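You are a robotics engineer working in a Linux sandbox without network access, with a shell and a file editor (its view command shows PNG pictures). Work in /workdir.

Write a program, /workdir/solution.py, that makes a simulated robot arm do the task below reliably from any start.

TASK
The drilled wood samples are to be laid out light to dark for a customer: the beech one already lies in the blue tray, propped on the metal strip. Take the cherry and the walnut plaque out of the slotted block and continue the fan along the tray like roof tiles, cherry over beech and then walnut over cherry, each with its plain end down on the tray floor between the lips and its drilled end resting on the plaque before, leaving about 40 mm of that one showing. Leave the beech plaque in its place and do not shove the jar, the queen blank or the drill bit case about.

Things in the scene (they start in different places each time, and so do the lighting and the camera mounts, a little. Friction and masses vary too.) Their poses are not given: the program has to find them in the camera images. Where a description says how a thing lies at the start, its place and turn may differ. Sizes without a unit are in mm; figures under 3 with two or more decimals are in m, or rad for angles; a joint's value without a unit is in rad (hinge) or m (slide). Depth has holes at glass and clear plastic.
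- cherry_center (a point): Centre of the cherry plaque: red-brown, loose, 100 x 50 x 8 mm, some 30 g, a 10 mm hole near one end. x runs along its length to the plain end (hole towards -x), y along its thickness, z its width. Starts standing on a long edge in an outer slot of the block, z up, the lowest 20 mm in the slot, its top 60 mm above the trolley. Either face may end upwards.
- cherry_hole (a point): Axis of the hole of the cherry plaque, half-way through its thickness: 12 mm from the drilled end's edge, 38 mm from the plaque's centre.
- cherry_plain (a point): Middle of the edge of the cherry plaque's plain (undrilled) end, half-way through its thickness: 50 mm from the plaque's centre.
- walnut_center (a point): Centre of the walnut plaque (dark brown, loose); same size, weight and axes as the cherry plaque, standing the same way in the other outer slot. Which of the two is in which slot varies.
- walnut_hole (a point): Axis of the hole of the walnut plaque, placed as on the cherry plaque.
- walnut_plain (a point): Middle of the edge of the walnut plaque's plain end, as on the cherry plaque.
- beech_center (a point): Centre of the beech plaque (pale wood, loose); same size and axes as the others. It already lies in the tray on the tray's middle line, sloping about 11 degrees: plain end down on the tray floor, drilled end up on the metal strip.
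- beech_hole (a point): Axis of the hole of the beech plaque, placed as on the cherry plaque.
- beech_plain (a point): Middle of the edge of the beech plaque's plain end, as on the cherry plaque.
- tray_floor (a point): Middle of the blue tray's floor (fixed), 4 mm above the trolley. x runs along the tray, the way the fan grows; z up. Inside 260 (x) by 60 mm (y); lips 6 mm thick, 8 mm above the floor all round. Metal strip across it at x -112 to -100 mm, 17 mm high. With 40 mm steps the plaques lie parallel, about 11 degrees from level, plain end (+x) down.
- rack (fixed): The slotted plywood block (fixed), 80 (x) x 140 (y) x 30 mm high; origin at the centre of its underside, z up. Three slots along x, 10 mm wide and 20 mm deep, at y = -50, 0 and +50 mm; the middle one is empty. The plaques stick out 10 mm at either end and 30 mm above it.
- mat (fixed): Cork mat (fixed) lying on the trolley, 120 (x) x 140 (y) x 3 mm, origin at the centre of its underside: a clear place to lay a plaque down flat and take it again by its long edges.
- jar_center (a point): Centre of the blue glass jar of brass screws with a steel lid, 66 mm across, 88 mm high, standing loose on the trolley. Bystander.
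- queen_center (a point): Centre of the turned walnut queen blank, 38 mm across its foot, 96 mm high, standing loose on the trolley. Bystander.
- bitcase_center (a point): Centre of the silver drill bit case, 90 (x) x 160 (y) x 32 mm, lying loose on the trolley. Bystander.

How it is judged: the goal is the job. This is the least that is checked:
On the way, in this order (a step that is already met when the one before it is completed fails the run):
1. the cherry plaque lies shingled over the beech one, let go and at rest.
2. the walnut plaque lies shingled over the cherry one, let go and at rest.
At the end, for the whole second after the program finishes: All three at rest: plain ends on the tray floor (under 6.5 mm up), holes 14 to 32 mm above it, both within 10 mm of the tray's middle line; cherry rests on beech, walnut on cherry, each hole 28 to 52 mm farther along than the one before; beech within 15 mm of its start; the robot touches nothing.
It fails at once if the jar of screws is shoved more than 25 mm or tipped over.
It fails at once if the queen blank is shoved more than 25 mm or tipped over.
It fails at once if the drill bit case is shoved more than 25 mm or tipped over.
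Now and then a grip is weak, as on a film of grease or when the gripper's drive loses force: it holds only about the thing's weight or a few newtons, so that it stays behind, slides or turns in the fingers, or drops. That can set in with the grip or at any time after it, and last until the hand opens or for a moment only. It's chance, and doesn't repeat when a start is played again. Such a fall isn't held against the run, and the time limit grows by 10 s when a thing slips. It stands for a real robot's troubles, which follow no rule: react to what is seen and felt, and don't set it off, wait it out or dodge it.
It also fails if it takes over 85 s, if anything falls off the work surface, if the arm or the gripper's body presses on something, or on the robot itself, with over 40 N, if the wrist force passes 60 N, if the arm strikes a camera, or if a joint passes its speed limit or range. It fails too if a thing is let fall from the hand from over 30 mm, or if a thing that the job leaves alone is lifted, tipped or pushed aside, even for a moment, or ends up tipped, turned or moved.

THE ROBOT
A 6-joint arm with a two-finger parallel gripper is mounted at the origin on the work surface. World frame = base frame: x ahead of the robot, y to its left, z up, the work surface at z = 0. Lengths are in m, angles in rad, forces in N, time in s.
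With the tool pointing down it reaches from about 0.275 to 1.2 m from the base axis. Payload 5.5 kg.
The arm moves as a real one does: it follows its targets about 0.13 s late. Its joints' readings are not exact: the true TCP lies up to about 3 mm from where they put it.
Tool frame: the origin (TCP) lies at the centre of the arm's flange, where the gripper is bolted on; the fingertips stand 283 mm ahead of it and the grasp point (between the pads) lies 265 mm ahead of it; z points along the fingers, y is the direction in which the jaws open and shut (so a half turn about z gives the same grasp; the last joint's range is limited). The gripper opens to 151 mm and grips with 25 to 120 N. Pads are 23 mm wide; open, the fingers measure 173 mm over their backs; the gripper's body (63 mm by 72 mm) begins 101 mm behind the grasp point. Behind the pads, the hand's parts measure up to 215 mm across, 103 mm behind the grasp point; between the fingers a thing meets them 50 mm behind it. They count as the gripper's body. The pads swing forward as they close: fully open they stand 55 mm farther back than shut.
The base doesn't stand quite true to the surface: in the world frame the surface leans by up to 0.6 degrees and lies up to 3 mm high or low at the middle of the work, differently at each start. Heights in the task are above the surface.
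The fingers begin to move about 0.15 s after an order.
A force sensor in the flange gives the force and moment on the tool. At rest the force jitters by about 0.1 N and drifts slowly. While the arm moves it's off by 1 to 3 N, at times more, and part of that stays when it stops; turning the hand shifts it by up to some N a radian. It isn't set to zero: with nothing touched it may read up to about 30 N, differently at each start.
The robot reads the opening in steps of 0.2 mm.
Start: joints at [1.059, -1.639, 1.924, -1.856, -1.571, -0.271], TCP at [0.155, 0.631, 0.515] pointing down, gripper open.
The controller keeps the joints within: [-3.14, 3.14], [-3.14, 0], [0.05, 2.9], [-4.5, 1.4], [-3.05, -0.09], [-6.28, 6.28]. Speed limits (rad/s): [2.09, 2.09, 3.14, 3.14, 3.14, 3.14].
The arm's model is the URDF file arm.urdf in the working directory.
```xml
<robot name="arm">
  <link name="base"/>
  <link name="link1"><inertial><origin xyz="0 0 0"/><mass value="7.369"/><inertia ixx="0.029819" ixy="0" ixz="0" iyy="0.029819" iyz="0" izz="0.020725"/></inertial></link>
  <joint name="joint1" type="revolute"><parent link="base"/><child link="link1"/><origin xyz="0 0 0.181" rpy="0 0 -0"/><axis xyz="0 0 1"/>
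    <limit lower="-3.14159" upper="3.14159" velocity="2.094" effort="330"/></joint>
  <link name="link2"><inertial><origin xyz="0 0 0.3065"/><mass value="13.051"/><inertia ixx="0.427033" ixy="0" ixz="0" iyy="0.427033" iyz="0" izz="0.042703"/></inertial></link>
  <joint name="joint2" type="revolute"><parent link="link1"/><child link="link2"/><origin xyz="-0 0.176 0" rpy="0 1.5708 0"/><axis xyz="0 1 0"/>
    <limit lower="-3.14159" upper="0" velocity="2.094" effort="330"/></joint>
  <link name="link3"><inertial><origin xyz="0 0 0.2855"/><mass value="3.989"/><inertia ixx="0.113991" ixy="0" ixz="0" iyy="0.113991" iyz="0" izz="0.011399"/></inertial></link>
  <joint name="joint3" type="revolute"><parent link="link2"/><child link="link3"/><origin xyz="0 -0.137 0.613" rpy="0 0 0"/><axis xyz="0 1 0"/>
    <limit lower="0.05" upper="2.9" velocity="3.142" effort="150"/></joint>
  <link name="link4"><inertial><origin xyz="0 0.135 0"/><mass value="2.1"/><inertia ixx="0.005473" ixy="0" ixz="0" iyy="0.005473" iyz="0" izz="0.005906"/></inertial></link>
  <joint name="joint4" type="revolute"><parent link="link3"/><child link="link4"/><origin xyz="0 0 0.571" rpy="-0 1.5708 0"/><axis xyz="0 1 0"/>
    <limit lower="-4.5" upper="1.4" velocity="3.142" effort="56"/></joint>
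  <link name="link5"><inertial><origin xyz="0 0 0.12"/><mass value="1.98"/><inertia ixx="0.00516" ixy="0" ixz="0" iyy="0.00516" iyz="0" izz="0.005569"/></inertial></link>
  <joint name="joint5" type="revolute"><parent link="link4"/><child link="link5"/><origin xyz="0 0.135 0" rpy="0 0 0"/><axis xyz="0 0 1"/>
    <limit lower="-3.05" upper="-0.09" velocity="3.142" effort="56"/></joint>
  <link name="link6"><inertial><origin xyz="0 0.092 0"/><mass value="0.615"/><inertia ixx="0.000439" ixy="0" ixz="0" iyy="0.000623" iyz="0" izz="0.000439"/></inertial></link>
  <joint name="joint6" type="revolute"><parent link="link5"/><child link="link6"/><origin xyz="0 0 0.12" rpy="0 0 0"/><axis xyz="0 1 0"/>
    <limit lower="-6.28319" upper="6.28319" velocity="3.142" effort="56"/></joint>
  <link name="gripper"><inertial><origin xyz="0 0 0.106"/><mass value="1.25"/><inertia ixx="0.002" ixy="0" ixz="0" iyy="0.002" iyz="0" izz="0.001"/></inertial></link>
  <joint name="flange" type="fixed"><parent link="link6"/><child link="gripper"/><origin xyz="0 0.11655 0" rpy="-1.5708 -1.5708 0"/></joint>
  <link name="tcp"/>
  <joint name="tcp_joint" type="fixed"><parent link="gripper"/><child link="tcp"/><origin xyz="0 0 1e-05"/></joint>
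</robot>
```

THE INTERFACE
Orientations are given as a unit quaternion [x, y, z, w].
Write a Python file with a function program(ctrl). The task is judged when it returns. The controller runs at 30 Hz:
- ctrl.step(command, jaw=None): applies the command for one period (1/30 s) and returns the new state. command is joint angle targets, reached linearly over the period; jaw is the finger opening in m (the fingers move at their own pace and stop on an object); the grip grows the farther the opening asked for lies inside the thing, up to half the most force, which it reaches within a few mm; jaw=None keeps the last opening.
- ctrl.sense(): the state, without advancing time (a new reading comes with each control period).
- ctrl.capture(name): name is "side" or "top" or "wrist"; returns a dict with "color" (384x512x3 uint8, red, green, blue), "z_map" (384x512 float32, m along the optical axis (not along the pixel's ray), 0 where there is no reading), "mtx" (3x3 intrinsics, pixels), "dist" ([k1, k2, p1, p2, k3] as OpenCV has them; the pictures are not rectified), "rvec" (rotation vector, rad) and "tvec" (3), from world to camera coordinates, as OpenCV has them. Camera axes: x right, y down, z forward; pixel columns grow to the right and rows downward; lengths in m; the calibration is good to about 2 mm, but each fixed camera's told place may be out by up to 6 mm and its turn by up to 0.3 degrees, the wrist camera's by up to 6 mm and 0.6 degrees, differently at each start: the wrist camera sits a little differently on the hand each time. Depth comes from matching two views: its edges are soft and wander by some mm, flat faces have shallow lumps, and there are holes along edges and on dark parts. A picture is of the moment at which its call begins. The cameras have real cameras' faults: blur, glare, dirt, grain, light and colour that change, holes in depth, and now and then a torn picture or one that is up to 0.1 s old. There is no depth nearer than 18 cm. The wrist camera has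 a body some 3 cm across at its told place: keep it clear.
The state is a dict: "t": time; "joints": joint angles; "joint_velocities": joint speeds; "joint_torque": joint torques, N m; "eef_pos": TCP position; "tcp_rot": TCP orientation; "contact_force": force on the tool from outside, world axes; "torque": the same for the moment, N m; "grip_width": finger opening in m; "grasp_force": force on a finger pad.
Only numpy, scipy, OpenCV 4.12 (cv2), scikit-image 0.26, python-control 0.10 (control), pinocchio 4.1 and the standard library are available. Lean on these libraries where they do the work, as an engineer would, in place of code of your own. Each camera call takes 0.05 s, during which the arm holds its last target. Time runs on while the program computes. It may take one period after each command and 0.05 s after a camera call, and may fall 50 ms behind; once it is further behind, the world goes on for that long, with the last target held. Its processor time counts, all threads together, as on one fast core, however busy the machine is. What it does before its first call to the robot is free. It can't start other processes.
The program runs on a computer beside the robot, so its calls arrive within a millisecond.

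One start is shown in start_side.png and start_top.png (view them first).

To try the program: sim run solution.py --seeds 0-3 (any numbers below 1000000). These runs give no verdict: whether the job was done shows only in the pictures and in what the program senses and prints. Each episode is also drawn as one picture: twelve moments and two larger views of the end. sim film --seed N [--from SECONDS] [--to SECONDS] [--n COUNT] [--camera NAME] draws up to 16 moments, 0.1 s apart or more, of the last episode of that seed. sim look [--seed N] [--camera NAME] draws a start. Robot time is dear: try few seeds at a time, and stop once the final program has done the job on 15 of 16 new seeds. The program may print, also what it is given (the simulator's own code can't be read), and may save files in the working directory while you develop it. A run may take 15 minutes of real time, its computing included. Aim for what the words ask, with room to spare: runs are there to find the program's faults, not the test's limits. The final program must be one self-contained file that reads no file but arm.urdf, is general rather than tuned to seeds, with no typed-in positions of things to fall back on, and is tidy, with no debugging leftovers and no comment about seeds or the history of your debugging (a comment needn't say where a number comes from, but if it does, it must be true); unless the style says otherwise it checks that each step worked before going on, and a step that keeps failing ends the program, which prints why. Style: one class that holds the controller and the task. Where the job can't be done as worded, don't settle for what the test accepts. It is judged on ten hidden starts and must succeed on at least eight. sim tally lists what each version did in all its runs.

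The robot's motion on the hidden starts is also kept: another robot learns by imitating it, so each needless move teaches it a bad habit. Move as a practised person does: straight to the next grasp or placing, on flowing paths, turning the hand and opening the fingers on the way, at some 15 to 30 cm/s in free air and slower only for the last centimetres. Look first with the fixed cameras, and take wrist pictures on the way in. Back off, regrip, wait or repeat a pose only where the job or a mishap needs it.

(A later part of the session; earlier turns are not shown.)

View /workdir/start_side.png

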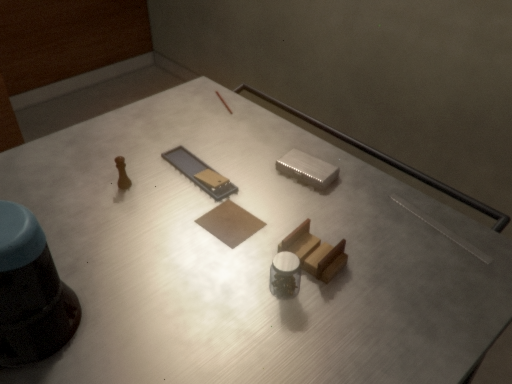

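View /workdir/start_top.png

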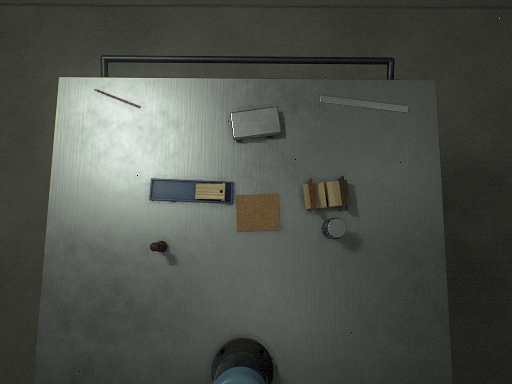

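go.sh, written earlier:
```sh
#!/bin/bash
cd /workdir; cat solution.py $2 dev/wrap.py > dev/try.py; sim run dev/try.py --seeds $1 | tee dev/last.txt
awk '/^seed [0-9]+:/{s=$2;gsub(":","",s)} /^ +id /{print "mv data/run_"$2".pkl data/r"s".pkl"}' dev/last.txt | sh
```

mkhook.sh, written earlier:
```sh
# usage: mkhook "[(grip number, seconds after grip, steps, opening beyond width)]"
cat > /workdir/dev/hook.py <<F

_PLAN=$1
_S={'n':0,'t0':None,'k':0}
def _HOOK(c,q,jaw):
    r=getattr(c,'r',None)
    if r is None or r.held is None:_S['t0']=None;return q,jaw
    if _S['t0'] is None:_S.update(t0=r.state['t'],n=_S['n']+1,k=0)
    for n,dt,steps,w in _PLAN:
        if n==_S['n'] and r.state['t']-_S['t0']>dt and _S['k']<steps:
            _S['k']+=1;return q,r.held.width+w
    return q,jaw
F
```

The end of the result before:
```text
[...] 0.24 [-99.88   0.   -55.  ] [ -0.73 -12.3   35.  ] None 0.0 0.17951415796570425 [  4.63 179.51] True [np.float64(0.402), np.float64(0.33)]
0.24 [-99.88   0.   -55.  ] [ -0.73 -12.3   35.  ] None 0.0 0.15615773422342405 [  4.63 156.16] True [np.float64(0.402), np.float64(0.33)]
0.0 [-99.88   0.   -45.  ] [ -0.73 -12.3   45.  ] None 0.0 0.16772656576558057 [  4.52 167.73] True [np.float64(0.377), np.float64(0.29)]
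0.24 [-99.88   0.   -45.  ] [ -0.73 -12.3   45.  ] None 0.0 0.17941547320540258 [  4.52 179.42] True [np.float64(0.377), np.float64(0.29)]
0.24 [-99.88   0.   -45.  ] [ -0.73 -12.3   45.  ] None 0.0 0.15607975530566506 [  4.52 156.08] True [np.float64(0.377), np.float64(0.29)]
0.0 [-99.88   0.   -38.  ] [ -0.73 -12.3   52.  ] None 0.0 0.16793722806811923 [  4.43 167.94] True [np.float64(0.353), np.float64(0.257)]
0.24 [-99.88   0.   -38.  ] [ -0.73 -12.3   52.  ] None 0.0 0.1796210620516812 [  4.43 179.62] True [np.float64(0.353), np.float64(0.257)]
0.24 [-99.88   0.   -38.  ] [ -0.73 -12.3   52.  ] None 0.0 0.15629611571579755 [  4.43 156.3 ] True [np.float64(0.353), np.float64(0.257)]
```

```bash
cd /workdir; export OMP_NUM_THREADS=1 OPENBLAS_NUM_THREADS=1; PYTHONPATH=dev python - <<'E'
from ed import Ed
r=Ed()
r.between("    def reachable","    def turning_path",'''    def wrist_height(self, pose):
        """Height of the lowest wrist joint with the hand at a pose; 0 if that is out of reach."""
        joints = self.joints
        for between in self.turning_path(pose, np.linspace(0, 1, 6)[1:]):
            joints = self.solve_joints(between, joints)
            if joints is None:
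                return 0
        return min(self.data.oMi[k].translation[2] for k in (4, 5, 6))

''')
r.between("    def margin_at","    def tile_pose",'''    def margin_at(self, pose, width, skip=None, spare=1):
        """Distance from the bystanders of a hand working at a pose; None if it does not fit.

        A plan asks for spare room, so that it still fits (spare=0) once things are measured better.
        """
        if tilt(pose) > MAX_TILT + 0.06 * (1 - spare):
            return None
        finger_margin = FINGER_MARGIN * (1 + spare) / 2
        shut = self.room([pose], hand_outline(width), skip)
        if shut[0] < finger_margin:
            return None
        passed = [make_pose(way * d) @ pose for way in (way_out(pose), UP) for d in (0.012, 0.03, 0.055)]
        opened = self.room([pose, *passed], hand_outline(width + SLACK), skip)
        things, bystanders = np.minimum(shut, opened)
        fits = (things >= finger_margin and bystanders > BYSTANDER_MARGIN + 0.002 * spare
                and self.wrist_height(pose) > WRIST_HEIGHT + 0.015 * spare)
        return bystanders if fits else None

''')
r("BYSTANDER_MARGIN = 0.006","BYSTANDER_MARGIN = 0.005\nWRIST_HEIGHT = 0.165        # keeps the joints' housings above the bystanders")
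r("self.margin_at(pick, grip.width, skip=name)","self.margin_at(pick, grip.width, name)")
r("self.margin_at(place, grip.width, 0.003, name)","self.margin_at(raised(place, 0.003), grip.width, name)")
r("and self.margin_at(goal, self.held.width, 0.003) is not None):","and self.margin_at(raised(goal, 0.003), self.held.width) is not None):")
r("        to_tray = name == due and self.margin_at(goal, self.held.width, 0.003) is not None\n","        to_tray = name == due and self.margin_at(raised(goal, 0.003), self.held.width, spare=0) is not None\n")
r.between("    for jaw_axis, across, width, leans","    return grips",'''    for jaw_axis, across, width, leans, offsets in (
            (X, UP, 2 * PLAQUE[0], {0: 0, 45: 0, 35: 0.1, 52: 0.1, 20: 0.1}, (0, 0.012, -0.012)),
            (UP, X, 2 * PLAQUE[2], {0: 0.7, 20: 0.8, 35: 0.8}, (0, -0.015, -0.028))):
        for degrees, flip, offset, (beyond, shallow) in itertools.product(
                sorted({*leans, *np.negative(list(leans))}), (1, -1), offsets,
                ((0.0005, 0.0), (-0.0027, 0.6), (-0.004, 1.5))):
            lean = np.radians(degrees)
            ahead = -(np.cos(lean) * Y + np.sin(lean) * across)
            corner = FINGER[0] * np.sin(lean)
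            tip = across * (offset - corner) + Y * (abs(corner) - PLAQUE[1] - beyond)
            rotation = np.c_[np.cross(flip * jaw_axis, ahead), flip * jaw_axis, ahead]
            grips.append(SimpleNamespace(pose=make_pose(tip - ahead * tip_ahead(width), rotation), width=width,
                                         cost=leans[abs(degrees)] + shallow + 20 * abs(offset)))
''')
r.between("        for opening in width + np.array([0.005","    # ---------------------------------------------------------------- the job",'''        swing = tip_ahead(width - GIVE) - tip_ahead(width)
        for opening in width + np.r_[0.005, 0.002, np.linspace(0, -2 * GIVE, 8)]:
            self.jaw = opening
            share = np.clip((width - opening) / (2 * GIVE) + 0.15, 0, 1)
            self.command(self.solve_joints(hand @ make_pose(-UP * swing * share), self.joints))
        self.jaw = width - SQUEEZE

''')
r.save()
E
dev/go.sh 31 | grep -v " aim "
sh dev/mkhook.sh "[(1,1.3,8,.002)]"; cat >> dev/hook.py <<'E'
_sight=Shingler.sight;_cnt=[0]
def _s(self,n,*a):
    _cnt[0]+=1
    return None if _cnt[0]==1 else _sight(self,n,*a)
Shingler.sight=_s
_pp=Shingler.place_plaques
def _p(self,*a):
    _pp(self,*a);self.plaques['walnut']=self.plaques['walnut']@END_OVER
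Shingler.place_plaques=_p
E
dev/go.sh 33 dev/hook.py
sh dev/mkhook.sh "[(1,1.6,5,-.00003),(2,1.3,9,-.00005),(3,1.3,9,-.00005)]"; cat >> dev/hook.py <<'E'
for g in GRIPS:
    if g.width>.07 and abs(g.cost-.24)<1e-6:g.cost=-.3
E
dev/go.sh 34 dev/hook.py
```

```text
seed 31: ran (26.92 s, 0.39 s of it while the program computed)
  peaks (forces smoothed over 0.04 s; joint_speed as a share of its limit): {'wrist_N': 10.49, 'joint_speed': 0.51}
  printed:
     0.47 follow [-99.9   0.  -45. ] [ 549.8 -179.7   26.8] F 0.0 w 110.2
     6.26 follow [ -0.7 -12.3  45. ] [600.2 197.9  26.5] F 47.5 w 98.1
     10.94 follow [ 80.1   0.  -45. ] [ 525.8 -288.    26.9] F 0.0 w 108.6
    the cherry plaque lies on the beech one
       plain [26.8 -0.2  4.4] hole [-59.4  -1.9  21.8] under [-100.4   -2.4   20.7]
     17.96 follow [177.9  12.3  45. ] [610.4 239.4  25.3] F 47.1 w 98.1
     24.14 follow [178.8  12.1  45.9] [581.2 245.9 113.7] F 0.0 w 108.6
    the walnut plaque lies on the cherry one
       plain [67.6  1.6  2.7] hole [-18.9   1.9  18.5] under [-59.5  -0.8  21.8]
     end 25.5 cam [-1.1 -5.5  0.2] [0.1 0.  0.7] map [-6.5 -1.9  4.8]
    id 722611
seed 31 drawn, picture: /workdir/pics/film_27_31.png
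1 run
seed 33: ran (33.76 s, 0.42 s of it while the program computed)
  peaks (forces smoothed over 0.04 s; joint_speed as a share of its limit): {'wrist_N': 11.03, 'joint_speed': 0.41}
  printed:
     0.48 follow [-87.6   0.  -45. ] [ 541.2 -259.6   38.8] F 0.0 w 110.0
     4.33 aim [ 1.  -0.6 -1.4  1.2 -0.7 -2.6] False held None {'cherry': 0.77, 'walnut': 0.1}
     4.55 aim [ 1.1 -0.5 -1.3  0.1 -0.8 -2.4] True held None {'cherry': 1.54, 'walnut': 0.1}
     6.47 follow [ -6.7 -12.3  45. ] [553.3 201.3  25.1] F 49.6 w 98.1
    9.3 s: the cherry plaque has slipped out of the hand
     9.35 sight 8 None False
       top 9 [491.9 -23.4  25.1]
     9.35 follow [-35.2   0.    0. ] [516.4 -40.7 145.1] F 0.0 w 110.0
     10.57 sight 10 None (array([589.4, -80.4,   1.4]), array([-0.6, 90. , -0.1]), 0.92)
     10.57 follow [-112.4   -0.1   19.6] [589.1 -81.   17. ] F 0.0 w 110.0
     11.92 aim [ 0.5  2.2 -0.5  0.6  0.7 -0.4] False held None {'cherry': 1.78, 'walnut': 0.1}
     12.13 aim [ 0.7  2.3 -0.4  0.9  1.  -0.1] True held None {'cherry': 2.69, 'walnut': 0.1}
     14.02 follow [-96.7   0.    7.7] [548.9 203.4  32.8] F 32.3 w 48.2
     15.83 aim [ 0.7 -0.2 -0.1  0.2  0.3 -1.9] False held [ 0.  -0.   0.3 -0.3 -0.1 -0.2] 
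     16.05 aim [ 0.1 -0.7 -0.2  0.2  0.5 -1.9] True held [-0.  -0.   0.3 -0.5 -0.1 -0.2] 
     17.80 follow [-87.6   0.  -45. ] [ 538.7 -160.9   23.9] F 0.0 w 58.0
    the cherry plaque lies on the beech one
       plain [26.   0.1  3.9] hole [-60.4   0.   20.9] under [-100.9   -3.1   20.7]
    20.2 s: the hole of the walnut plaque is at its other end
     20.23 follow [-89.8   0.9 -44.9] [ 538.1 -159.9   24.8] F 0.0 w 110.0
     20.23 aim [ 0.4  0.2  0.4  0.8  0.3 -0.2] False held None {'cherry': 5.45, 'walnut': 1.15}
     20.72 aim [ 0.3 -0.1  0.3 -0.2  0.1 -0.1] True held None {'cherry': 5.45, 'walnut': 1.77}
     22.57 follow [ -8.4 -12.3  45. ] [546.8 243.3  24.6] F 49.2 w 98.1
    24.3 s: the walnut plaque has slipped out of the hand
     24.32 sight 21 None (array([ 545.5, -163.5,   33.6]), array([ 1. ,  0.6, 90. ]), 0.92)
     24.32 follow [-90.2   0.6 -44.6] [ 545.6 -159.9   25.5] F 0.0 w 110.0
     24.32 aim [-0.1 -0.1 -0.2 -0.1  0.   0.1] False held None {'cherry': 5.45, 'walnut': 1.8}
     24.85 aim [-0.3  0.2 -0.3  0.3 -0.1 -0. ] True held None {'cherry': 5.45, 'walnut': 2.65}
     26.53 follow [ -8.4 -12.3  45. ] [546.8 243.3  25.5] F 48.9 w 98.1
     29.08 aim [-1.1 -3.7 -5.4 -0.2  0.7  0.6] False held [-0.8  0.   0.6 -0.5 -0.6  0. ] 
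     29.30 aim [-2.  -3.8 -5.2 -0.1  0.8  0.6] True held [-0.9  0.   0.5 -0.5 -0.6  0.2] 
     30.95 follow [ -7.7 -12.5  45.8] [580.6 242.2 104. ] F 0.0 w 108.6
    the walnut plaque lies on the cherry one
       plain [66.7 -0.6  6.1] hole [-19.3  -1.7  25. ] under [-60.4   0.3  20.9]
     end 32.2 cam [-3.4 -0.7 -0.5] [0.1 0.1 0.9] map [-0.6 -4.2 -6.5]
    id 467004
seed 33 drawn, picture: /workdir/pics/film_28_33.png
1 run
seed 34: ran (23.59 s, 0.36 s of it while the program computed)
  peaks (forces smoothed over 0.04 s; joint_speed as a share of its limit): {'wrist_N': 12.81, 'joint_speed': 0.41}
  printed:
     0.47 follow [-79.5   0.  -45. ] [ 539.6 -188.9   14.8] F 0.0 w 110.2
     4.12 aim [ 3.2  3.4 -3.5  0.4 -1.1  0.7] False held None {'cherry': 1.03, 'walnut': 0.1}
     4.33 aim [ 3.1  3.8 -3.5  1.  -1.1  0.4] True held None {'cherry': 1.96, 'walnut': 0.1}
     6.25 follow [  5.1 -12.3  45. ] [595.8 208.8  22.9] F 49.6 w 98.1
     8.90 aim [ 0.1 -0.6 -1.  -0.7  0.3 -1.8] False held [-0.6  0.   0.2 -0.4 -0.4 -0.5] 
     9.12 aim [-1.2 -0.7 -0.7 -0.8  0.9 -2.1] True held [-0.6  0.   0.  -0.5 -1.  -0.5] 
     10.87 follow [-79.5   0.  -45. ] [ 560.5 -285.3    9.8] F 0.0 w 108.6
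    the cherry plaque lies on the beech one
       plain [25.8 -1.5  4.4] hole [-60.5  -2.2  21.6] under [-102.    -3.4   20.7]
     13.85 aim [ 2.2  2.   0.8  0.8 -1.9  0.5] False held None {'cherry': 4.76, 'walnut': 1.03}
     14.07 aim [ 2.3  2.1  0.7  1.  -2.4  0.4] True held None {'cherry': 4.76, 'walnut': 1.93}
     15.95 follow [  3.1 -12.3  45. ] [594.2 251.1  22. ] F 51.0 w 98.1
     18.90 aim [-2.8 -2.   2.   2.3  3.3  1.1] False held [-4.6  0.   1.5  0.8 -3.   2.6] 
     19.12 aim [-3.5 -1.9  2.2  2.1  3.6  1. ] True held [-4.6  0.   1.5  0.6 -3.2  2.6] 
     20.87 follow [  4.8 -10.   48.5] [627.1 258.  106. ] F 0.0 w 107.1
    the walnut plaque lies on the cherry one
       plain [66.5 -1.4  4.2] hole [-19.7  -1.8  21.8] under [-60.5  -1.9  21.6]
     end 22.1 cam [5.6 1.6 1.8] [0.1 0.  0.1] map [ 2.4  1.7 -4.9]
    id 624826
seed 34 drawn, picture: /workdir/pics/film_29_34.png
1 run
```

```bash
cd /workdir; export OMP_NUM_THREADS=1 OPENBLAS_NUM_THREADS=1; cat > dev/t10.py <<'E'
from off import *
for s in (20,21,22,23,24,25,30,31,32,33,34):
    tr,sh,ev,fx=load(s);f=Fake(sh[0][1],{'top':[sh[0][2],sh[1][2]],'side':[sh[2][2]]});r=Shingler(f);r.survey()
    f.state=sh[3][1];f.shots['wrist']=[sh[3][2]];r.calibrate_wrist_camera(r.look())
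    k=[e[0] for e in ev][1];f.state=sh[k][1];f.shots['wrist']=[sh[k][2]];v=r.look()
    seen=r.measure_plaque(v,r.poses_around(r.plaques['cherry'],.015));d=difference(seen,r.plaques['cherry']);r.shift_map(d[:3]);o=''
    for foot,ra,h in r.posts:
        P=r.cloud(v,make_pose(foot+UP*(h-.006)),np.array([ra+.015,ra+.015,.009]))
        if len(P)>50:
            P=P[np.abs(P[:,2]-np.percentile(P[:,2],70))<(.002 if ra>.03 else .01)]
            c,rad=cv2.minEnclosingCircle(P[:,:2].astype(np.float32));o+=' r%d n%d rad %.1f err %s rel %s'%(ra*1000,len(P),rad*1000,(np.array(c)-foot[:2])*1000,(foot-seen[:3,3])[:2]*1000)
    print(s,'yaw %.1f'%np.degrees(d[5]),o)
tr,sh,ev,fx=load(33);f=Fake(sh[0][1],{'top':[sh[0][2],sh[1][2]],'side':[sh[2][2]]});r=Shingler(f);r.survey();r.lost.add('cherry')
f.state=sh[9][1];f.shots['top']=[sh[9][2]];v=r.look('top');v.pose=r.top_pose.copy();P=r.loose_points(v);print(len(P),P.mean(0)*1000,P.std(0)*1000)
im=big(v,3)
for u in r.project(v,P)[0]:cv2.circle(im,tuple(((u+.5)*3).astype(int)),1,(0,255,0))
cv2.imwrite('m.png',im[250:950,300:1300])
E
python dev/t10.py
```

View /workdir/m.png

```text
20 yaw -1.0  r33 n145 rad 11.9 err [24.93 -8.36] rel [-196.73   64.09]
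21 yaw 0.1  r33 n217 rad 23.7 err [ 5.01 16.68] rel [-226.22  -20.49]
22 yaw 0.9  r33 n1242 rad 30.3 err [-2.63  1.77] rel [-177.79  -26.6 ]
23 yaw 0.4 
24 yaw -1.0 
25 yaw -0.6 
30 yaw 0.6  r33 n1160 rad 29.6 err [-1.93  3.08] rel [-156.46   20.26]
31 yaw 0.2  r33 n162 rad 18.5 err [-7.06 20.01] rel [-118.74  -14.67]
32 yaw -3.3  r33 n2659 rad 30.5 err [4.98 2.36] rel [-152.82   55.23]
33 yaw -2.5  r33 n1829 rad 30.3 err [1.63 1.94] rel [-126.02   24.62]
34 yaw 0.5  r19 n379 rad 16.0 err [2.  2.8] rel [-181.91  -59.6 ]
84 [490.89 -22.9   26.37] [34.02 22.91 18.84]
```

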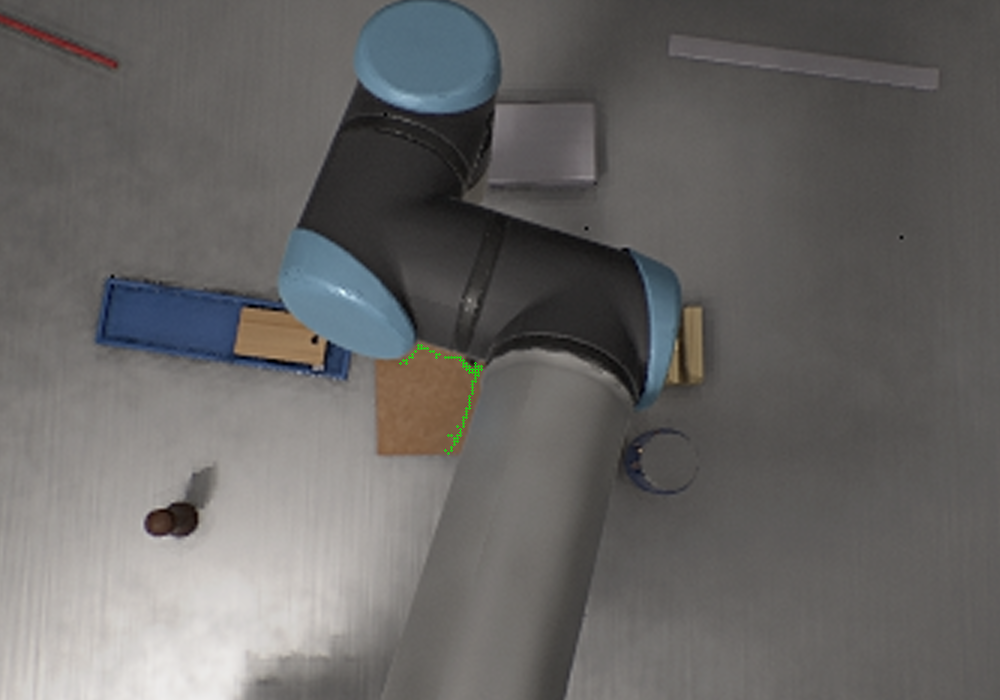

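```bash
cd /workdir; export OMP_NUM_THREADS=1 OPENBLAS_NUM_THREADS=1; PYTHONPATH=dev python - <<'E'
from ed import Ed
r=Ed()
r("BYSTANDER_MARGIN = 0.005","BYSTANDER_MARGIN = 0.006")
r("BYSTANDER_MARGIN + 0.002 * spare","BYSTANDER_MARGIN + 0.004 * spare")
r("cost += 100 * max(0, 0.013 - margin)","cost += 100 * max(0, 0.016 - margin)")
r("return make_pose(change[:3], turn(UP * change[3] * 10))","return make_pose(change[:3], turn(change[3:] / half.max()))")
r("least_squares(misfit, np.zeros(4)","least_squares(misfit, np.zeros(6)")
r('"""Refine place and heading of a thing on the surface from the heights of points."""','"""Refine the pose of a thing on the surface from the heights of points."""')
r("""            self.fixed[name] = self.fit_relief(points, guess, relief, half, 0.003)
            self.fixed[name][2, 3] = 0
""","""            pose = self.fit_relief(points, guess, relief, half, 0.003)
            self.fixed[name] = make_pose(pose[:3, 3] * [1, 1, 0], turn(UP * np.arctan2(pose[1, 0], pose[0, 0])))
""")
r("""        self.shift_map(fitted[:3, 3] - tray[:3, 3])
        self.fixed["tray"] = fitted
""","""        self.shift_map(fitted[:3, 3] - tray[:3, 3])
        for name, pose in self.plaques.items():
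            if box_distance(pose[:3, 3], tray, TRAY) < 0.025:
                self.plaques[name] = fitted @ np.linalg.inv(tray) @ pose
        self.fixed["tray"] = fitted
""")
r("""        level = SimpleNamespace(**vars(view))
        level.pose = raised""","""        level = SimpleNamespace(**vars(view))
        nearest = cv2.erode(np.where(view.depth > 0, view.depth, np.float32(9)), np.ones((11, 11)))
        level.depth = view.depth * (view.depth - nearest < 0.15 * view.depth)    # soft edges go
        level.pose = raised""")
r("""            return seen @ grip.pose

""","""            if self.room([seen @ grip.pose], hand_outline(self.jaw), name)[1] < BYSTANDER_MARGIN:
                raise RuntimeError(f"a bystander is too near the {name} plaque for this grip")
            return seen @ grip.pose

""")
r.between("        guesses = self.poses_around(self.plaques[name], 0.009)","            if seen is not None:\n                self.plaques[name] = seen\n                if self.shingled",'''        for attempt in range(3):
            if attempt == 2:
                self.brake()
            view = self.look()
            self.measure_tray(view)
            seen = self.measure_plaque(view, self.poses_around(self.plaques[name], 0.009))
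''')
r.save()
E
cat > dev/t11.py <<'E'
from off import *
import time
for s in (20,21,22,23,24,25,30,31,32,33,34):
    tr,sh,ev,fx=load(s);f=Fake(sh[0][1],{'top':[sh[0][2],sh[1][2]],'side':[sh[2][2]]});r=Shingler(f);r.survey();sc=[];hl=[];o=''
    last=None
    for k,pose,p,g in ev:
        if p is None:continue
        n,f.state,x=sh[k];f.shots[n]=[x];v=r.look(n);v.pose=pose
        if isinstance(g,str):last=p;continue
        sc.append(r.plaque_scores(v,p[None])[0])
        if last is not None and f.state['grip_width']>.105 and box_distance(p[:3,3],last,TRAY)<.02 and to_local(last,p[:3,3])[0]>-.05 and s<30:
            r.shift_map(last[:3,3]-r.fixed['tray'][:3,3]);r.fixed['tray']=last.copy();nm='cherry' if to_local(last,p[:3,3])[0]<0 else 'walnut';r.plaques[nm]=p.copy()
            t=time.process_time();ok=r.measure_tray(v);t=time.process_time()-t;r.plaques[nm]=r.measure_plaque(v,p[None])
            o+=' %s %.3f %s %s'%(ok,t,r.in_tray(nm,.05)*1000,r.in_tray(nm,HOLE_X)*1000)
    print(s,np.round(np.sort(sc)[:5],2),o)
    if s==33:
        r=Shingler(f);f.n={};f.state=sh[0][1];r.survey();r.lost.add('cherry');f.state=sh[9][1];f.shots['top']=[sh[9][2]];print(r.spot_from_above())
E
python dev/t11.py
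```

```text
20 [0.19 0.23 0.38 0.49 0.55]  True 0.028 [25.41 -2.78  3.99] [-60.91  -4.16  21.04] True 0.026 [65.44 -2.95  3.6 ] [-20.84  -2.43  20.9 ]
21 [-0.35 -0.35  0.5   0.5   0.53]  True 0.031 [31.6  -2.67  3.65] [-54.85  -4.8   19.92] True 0.027 [73.16 -0.74  3.84] [-13.3   -3.41  20.02]
22 [0.07 0.14 0.52 0.54 0.56]  True 0.023 [29.49 -1.21  3.58] [-56.88  -2.64  20.36] True 0.024 [71.34 -2.    3.51] [-15.08  -3.71  20.01]
23 [0.26 0.29 0.43 0.52 0.55]  True 0.030 [26.68 -2.87  3.67] [-59.64  -4.15  20.72] True 0.031 [66.73 -2.64  3.42] [-19.53  -4.23  20.75]
24 [0.27 0.32 0.49 0.52 0.6 ]  True 0.034 [26.79 -2.81  3.67] [-59.53  -4.62  20.69] True 0.029 [68.86 -3.2   3.68] [-17.53  -4.46  20.42]
25 [0.26 0.36 0.5  0.5  0.52]  True 0.031 [25.58 -2.23  4.1 ] [-60.78  -3.75  20.97] True 0.026 [66.77 -0.45  4.03] [-19.58  -2.2   20.91]
30 [0.45 0.48 0.5  0.51 0.51] 
31 [0.54 0.61 0.63 0.64 0.66] 
32 [0.36 0.44 0.57 0.6  0.6 ] 
33 [0.49 0.56 0.58 0.59 0.59] 
None
34 [0.34 0.42 0.47 0.48 0.5 ]
```

```bash
cd /workdir; export OMP_NUM_THREADS=1 OPENBLAS_NUM_THREADS=1; cat > dev/t12.py <<'E'
from off import *
T=[]
for s in (24,23,34):
    tr,sh,ev,fx=load(s);f=Fake(sh[0][1],{'top':[sh[0][2],sh[1][2]],'side':[sh[2][2]]});r=Shingler(f);r.survey()
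    ks=[i for i,e in enumerate(ev) if isinstance(e[3],str)]
    i=ks[1];tray=ev[i][2];k0,pose0,held,_=ev[i-1];k,pose,p,_=ev[i+1]
    r.shift_map(tray[:3,3]-r.fixed['tray'][:3,3]);r.fixed['tray']=tray.copy()
    # where the held plaque was at release, by kinematics
    f.state=sh[k0][1];f.shots['wrist']=[sh[k0][2]];v0=r.look();ih=np.linalg.inv(v0.hand)@held
    t=np.array([x[2]['t'] for x in tr]);j=[a for a in range(len(tr)) if t[a]>sh[k0][1]['t'] and tr[a][1]>.1][0]
    for a in (j,j+4,j+8):
        W=r.hand_pose(tr[a][2]['joints'])@ih;print(s,'kin',to_local(tray,to_world(W,X*.05))*1000,to_local(tray,to_world(W,X*HOLE_X))*1000,tr[a][2]['grip_width'])
    f.state=sh[k][1];f.shots['wrist']=[sh[k][2]];v=r.look();v.pose=pose;r.plaques['cherry']=r.tile_pose('cherry');r.measure_tray(v)
    p=r.measure_plaque(v,r.poses_around(r.plaques['cherry'],.009));tray=r.fixed['tray'];print('   seen',to_local(tray,to_world(p,X*.05))*1000,to_local(tray,to_world(p,X*HOLE_X))*1000)
    im=big(v,5);draw(r,v,im,p,PLAQUE,5);draw(r,v,im,raised(tray,.008),TRAY-[.006,.006,.002],5,(0,255,255));draw(r,v,im,r.plaques['beech'],PLAQUE,5,(255,255,0))
    T.append(im[950:1520,550:2450])
cv2.imwrite('m.png',np.vstack(T))
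E
python dev/t12.py
```

View /workdir/m.png

```text
24 kin [27.73  0.06 10.35] [-58.25   0.05  29.09] 0.097216
24 kin [27.75 -0.   10.34] [-58.24  -0.01  29.07] 0.098784
24 kin [27.7   0.   10.18] [-58.28   0.01  28.93] 0.109984
   seen [26.81 -2.89  7.85] [-59.54  -4.69  24.7 ]
23 kin [25.76  0.01 13.06] [-60.22   0.    31.8 ] 0.09744
23 kin [25.76  0.09 13.4 ] [-60.22   0.08  32.14] 0.099008
23 kin [25.77  0.02 13.3 ] [-60.21   0.02  32.05] 0.109984
   seen [26.54 -2.93  7.71] [-59.76  -4.27  24.86]
34 kin [27.24  0.04 10.99] [-58.74   0.05  29.74] 0.09744
34 kin [27.25  0.06 10.93] [-58.73   0.06  29.68] 0.099008
34 kin [27.2   0.05 10.92] [-58.78   0.05  29.67] 0.109984
   seen [25.46 -2.6   7.72] [-60.88  -2.91  24.76]
```

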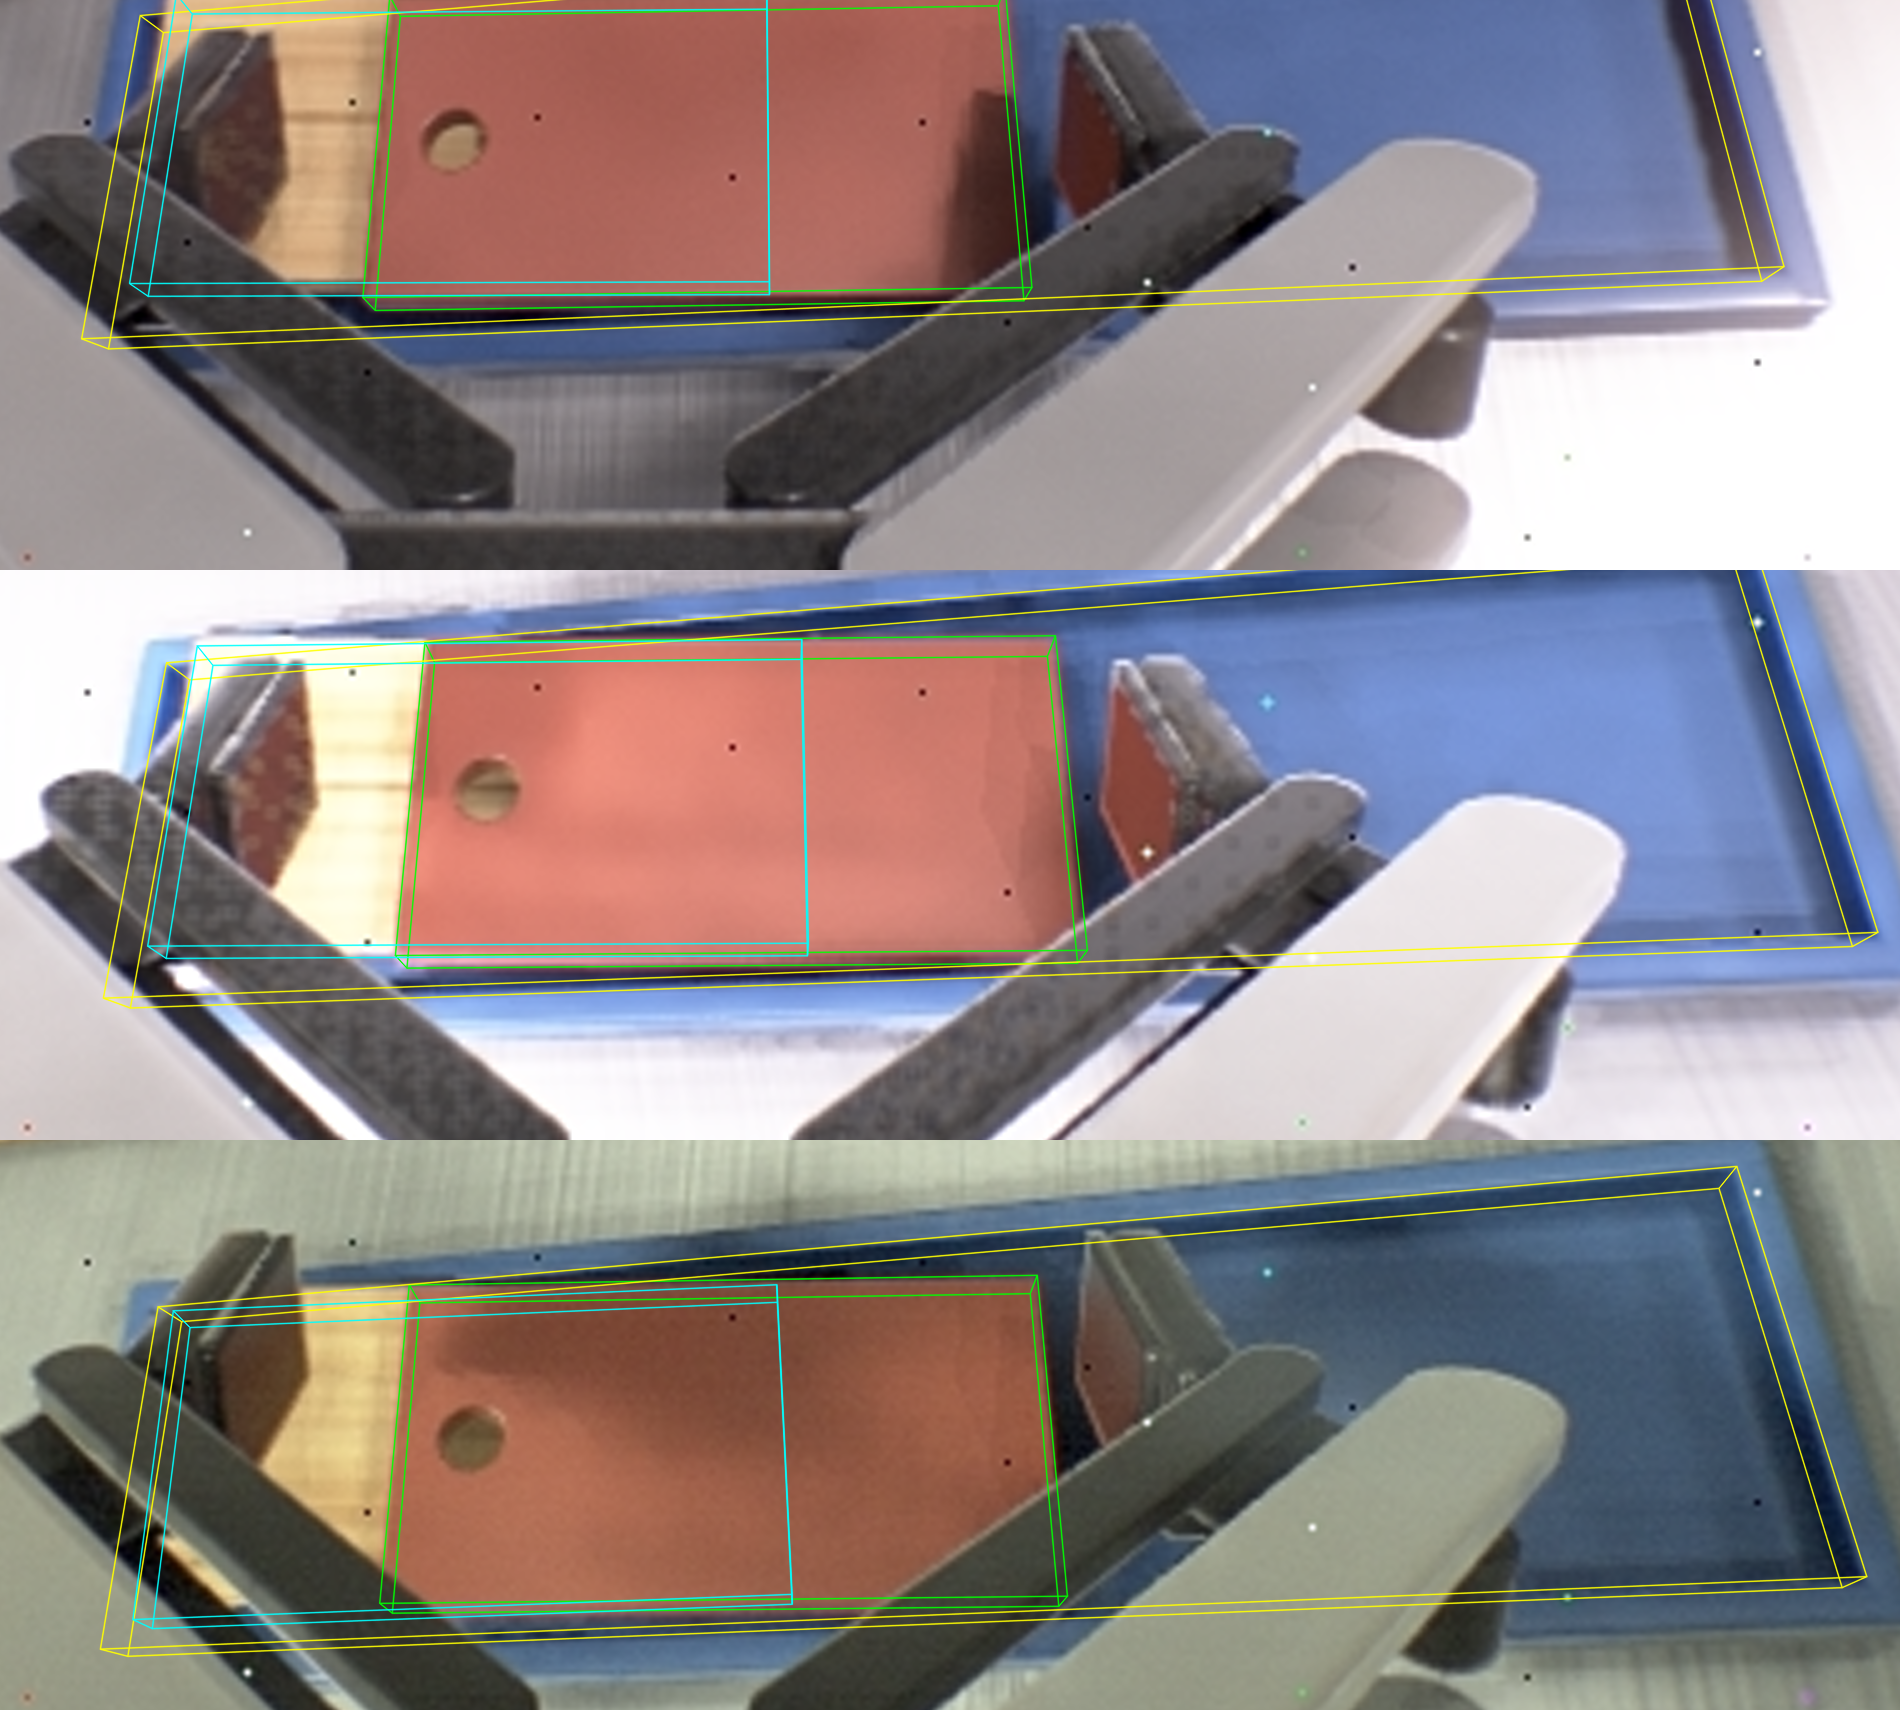

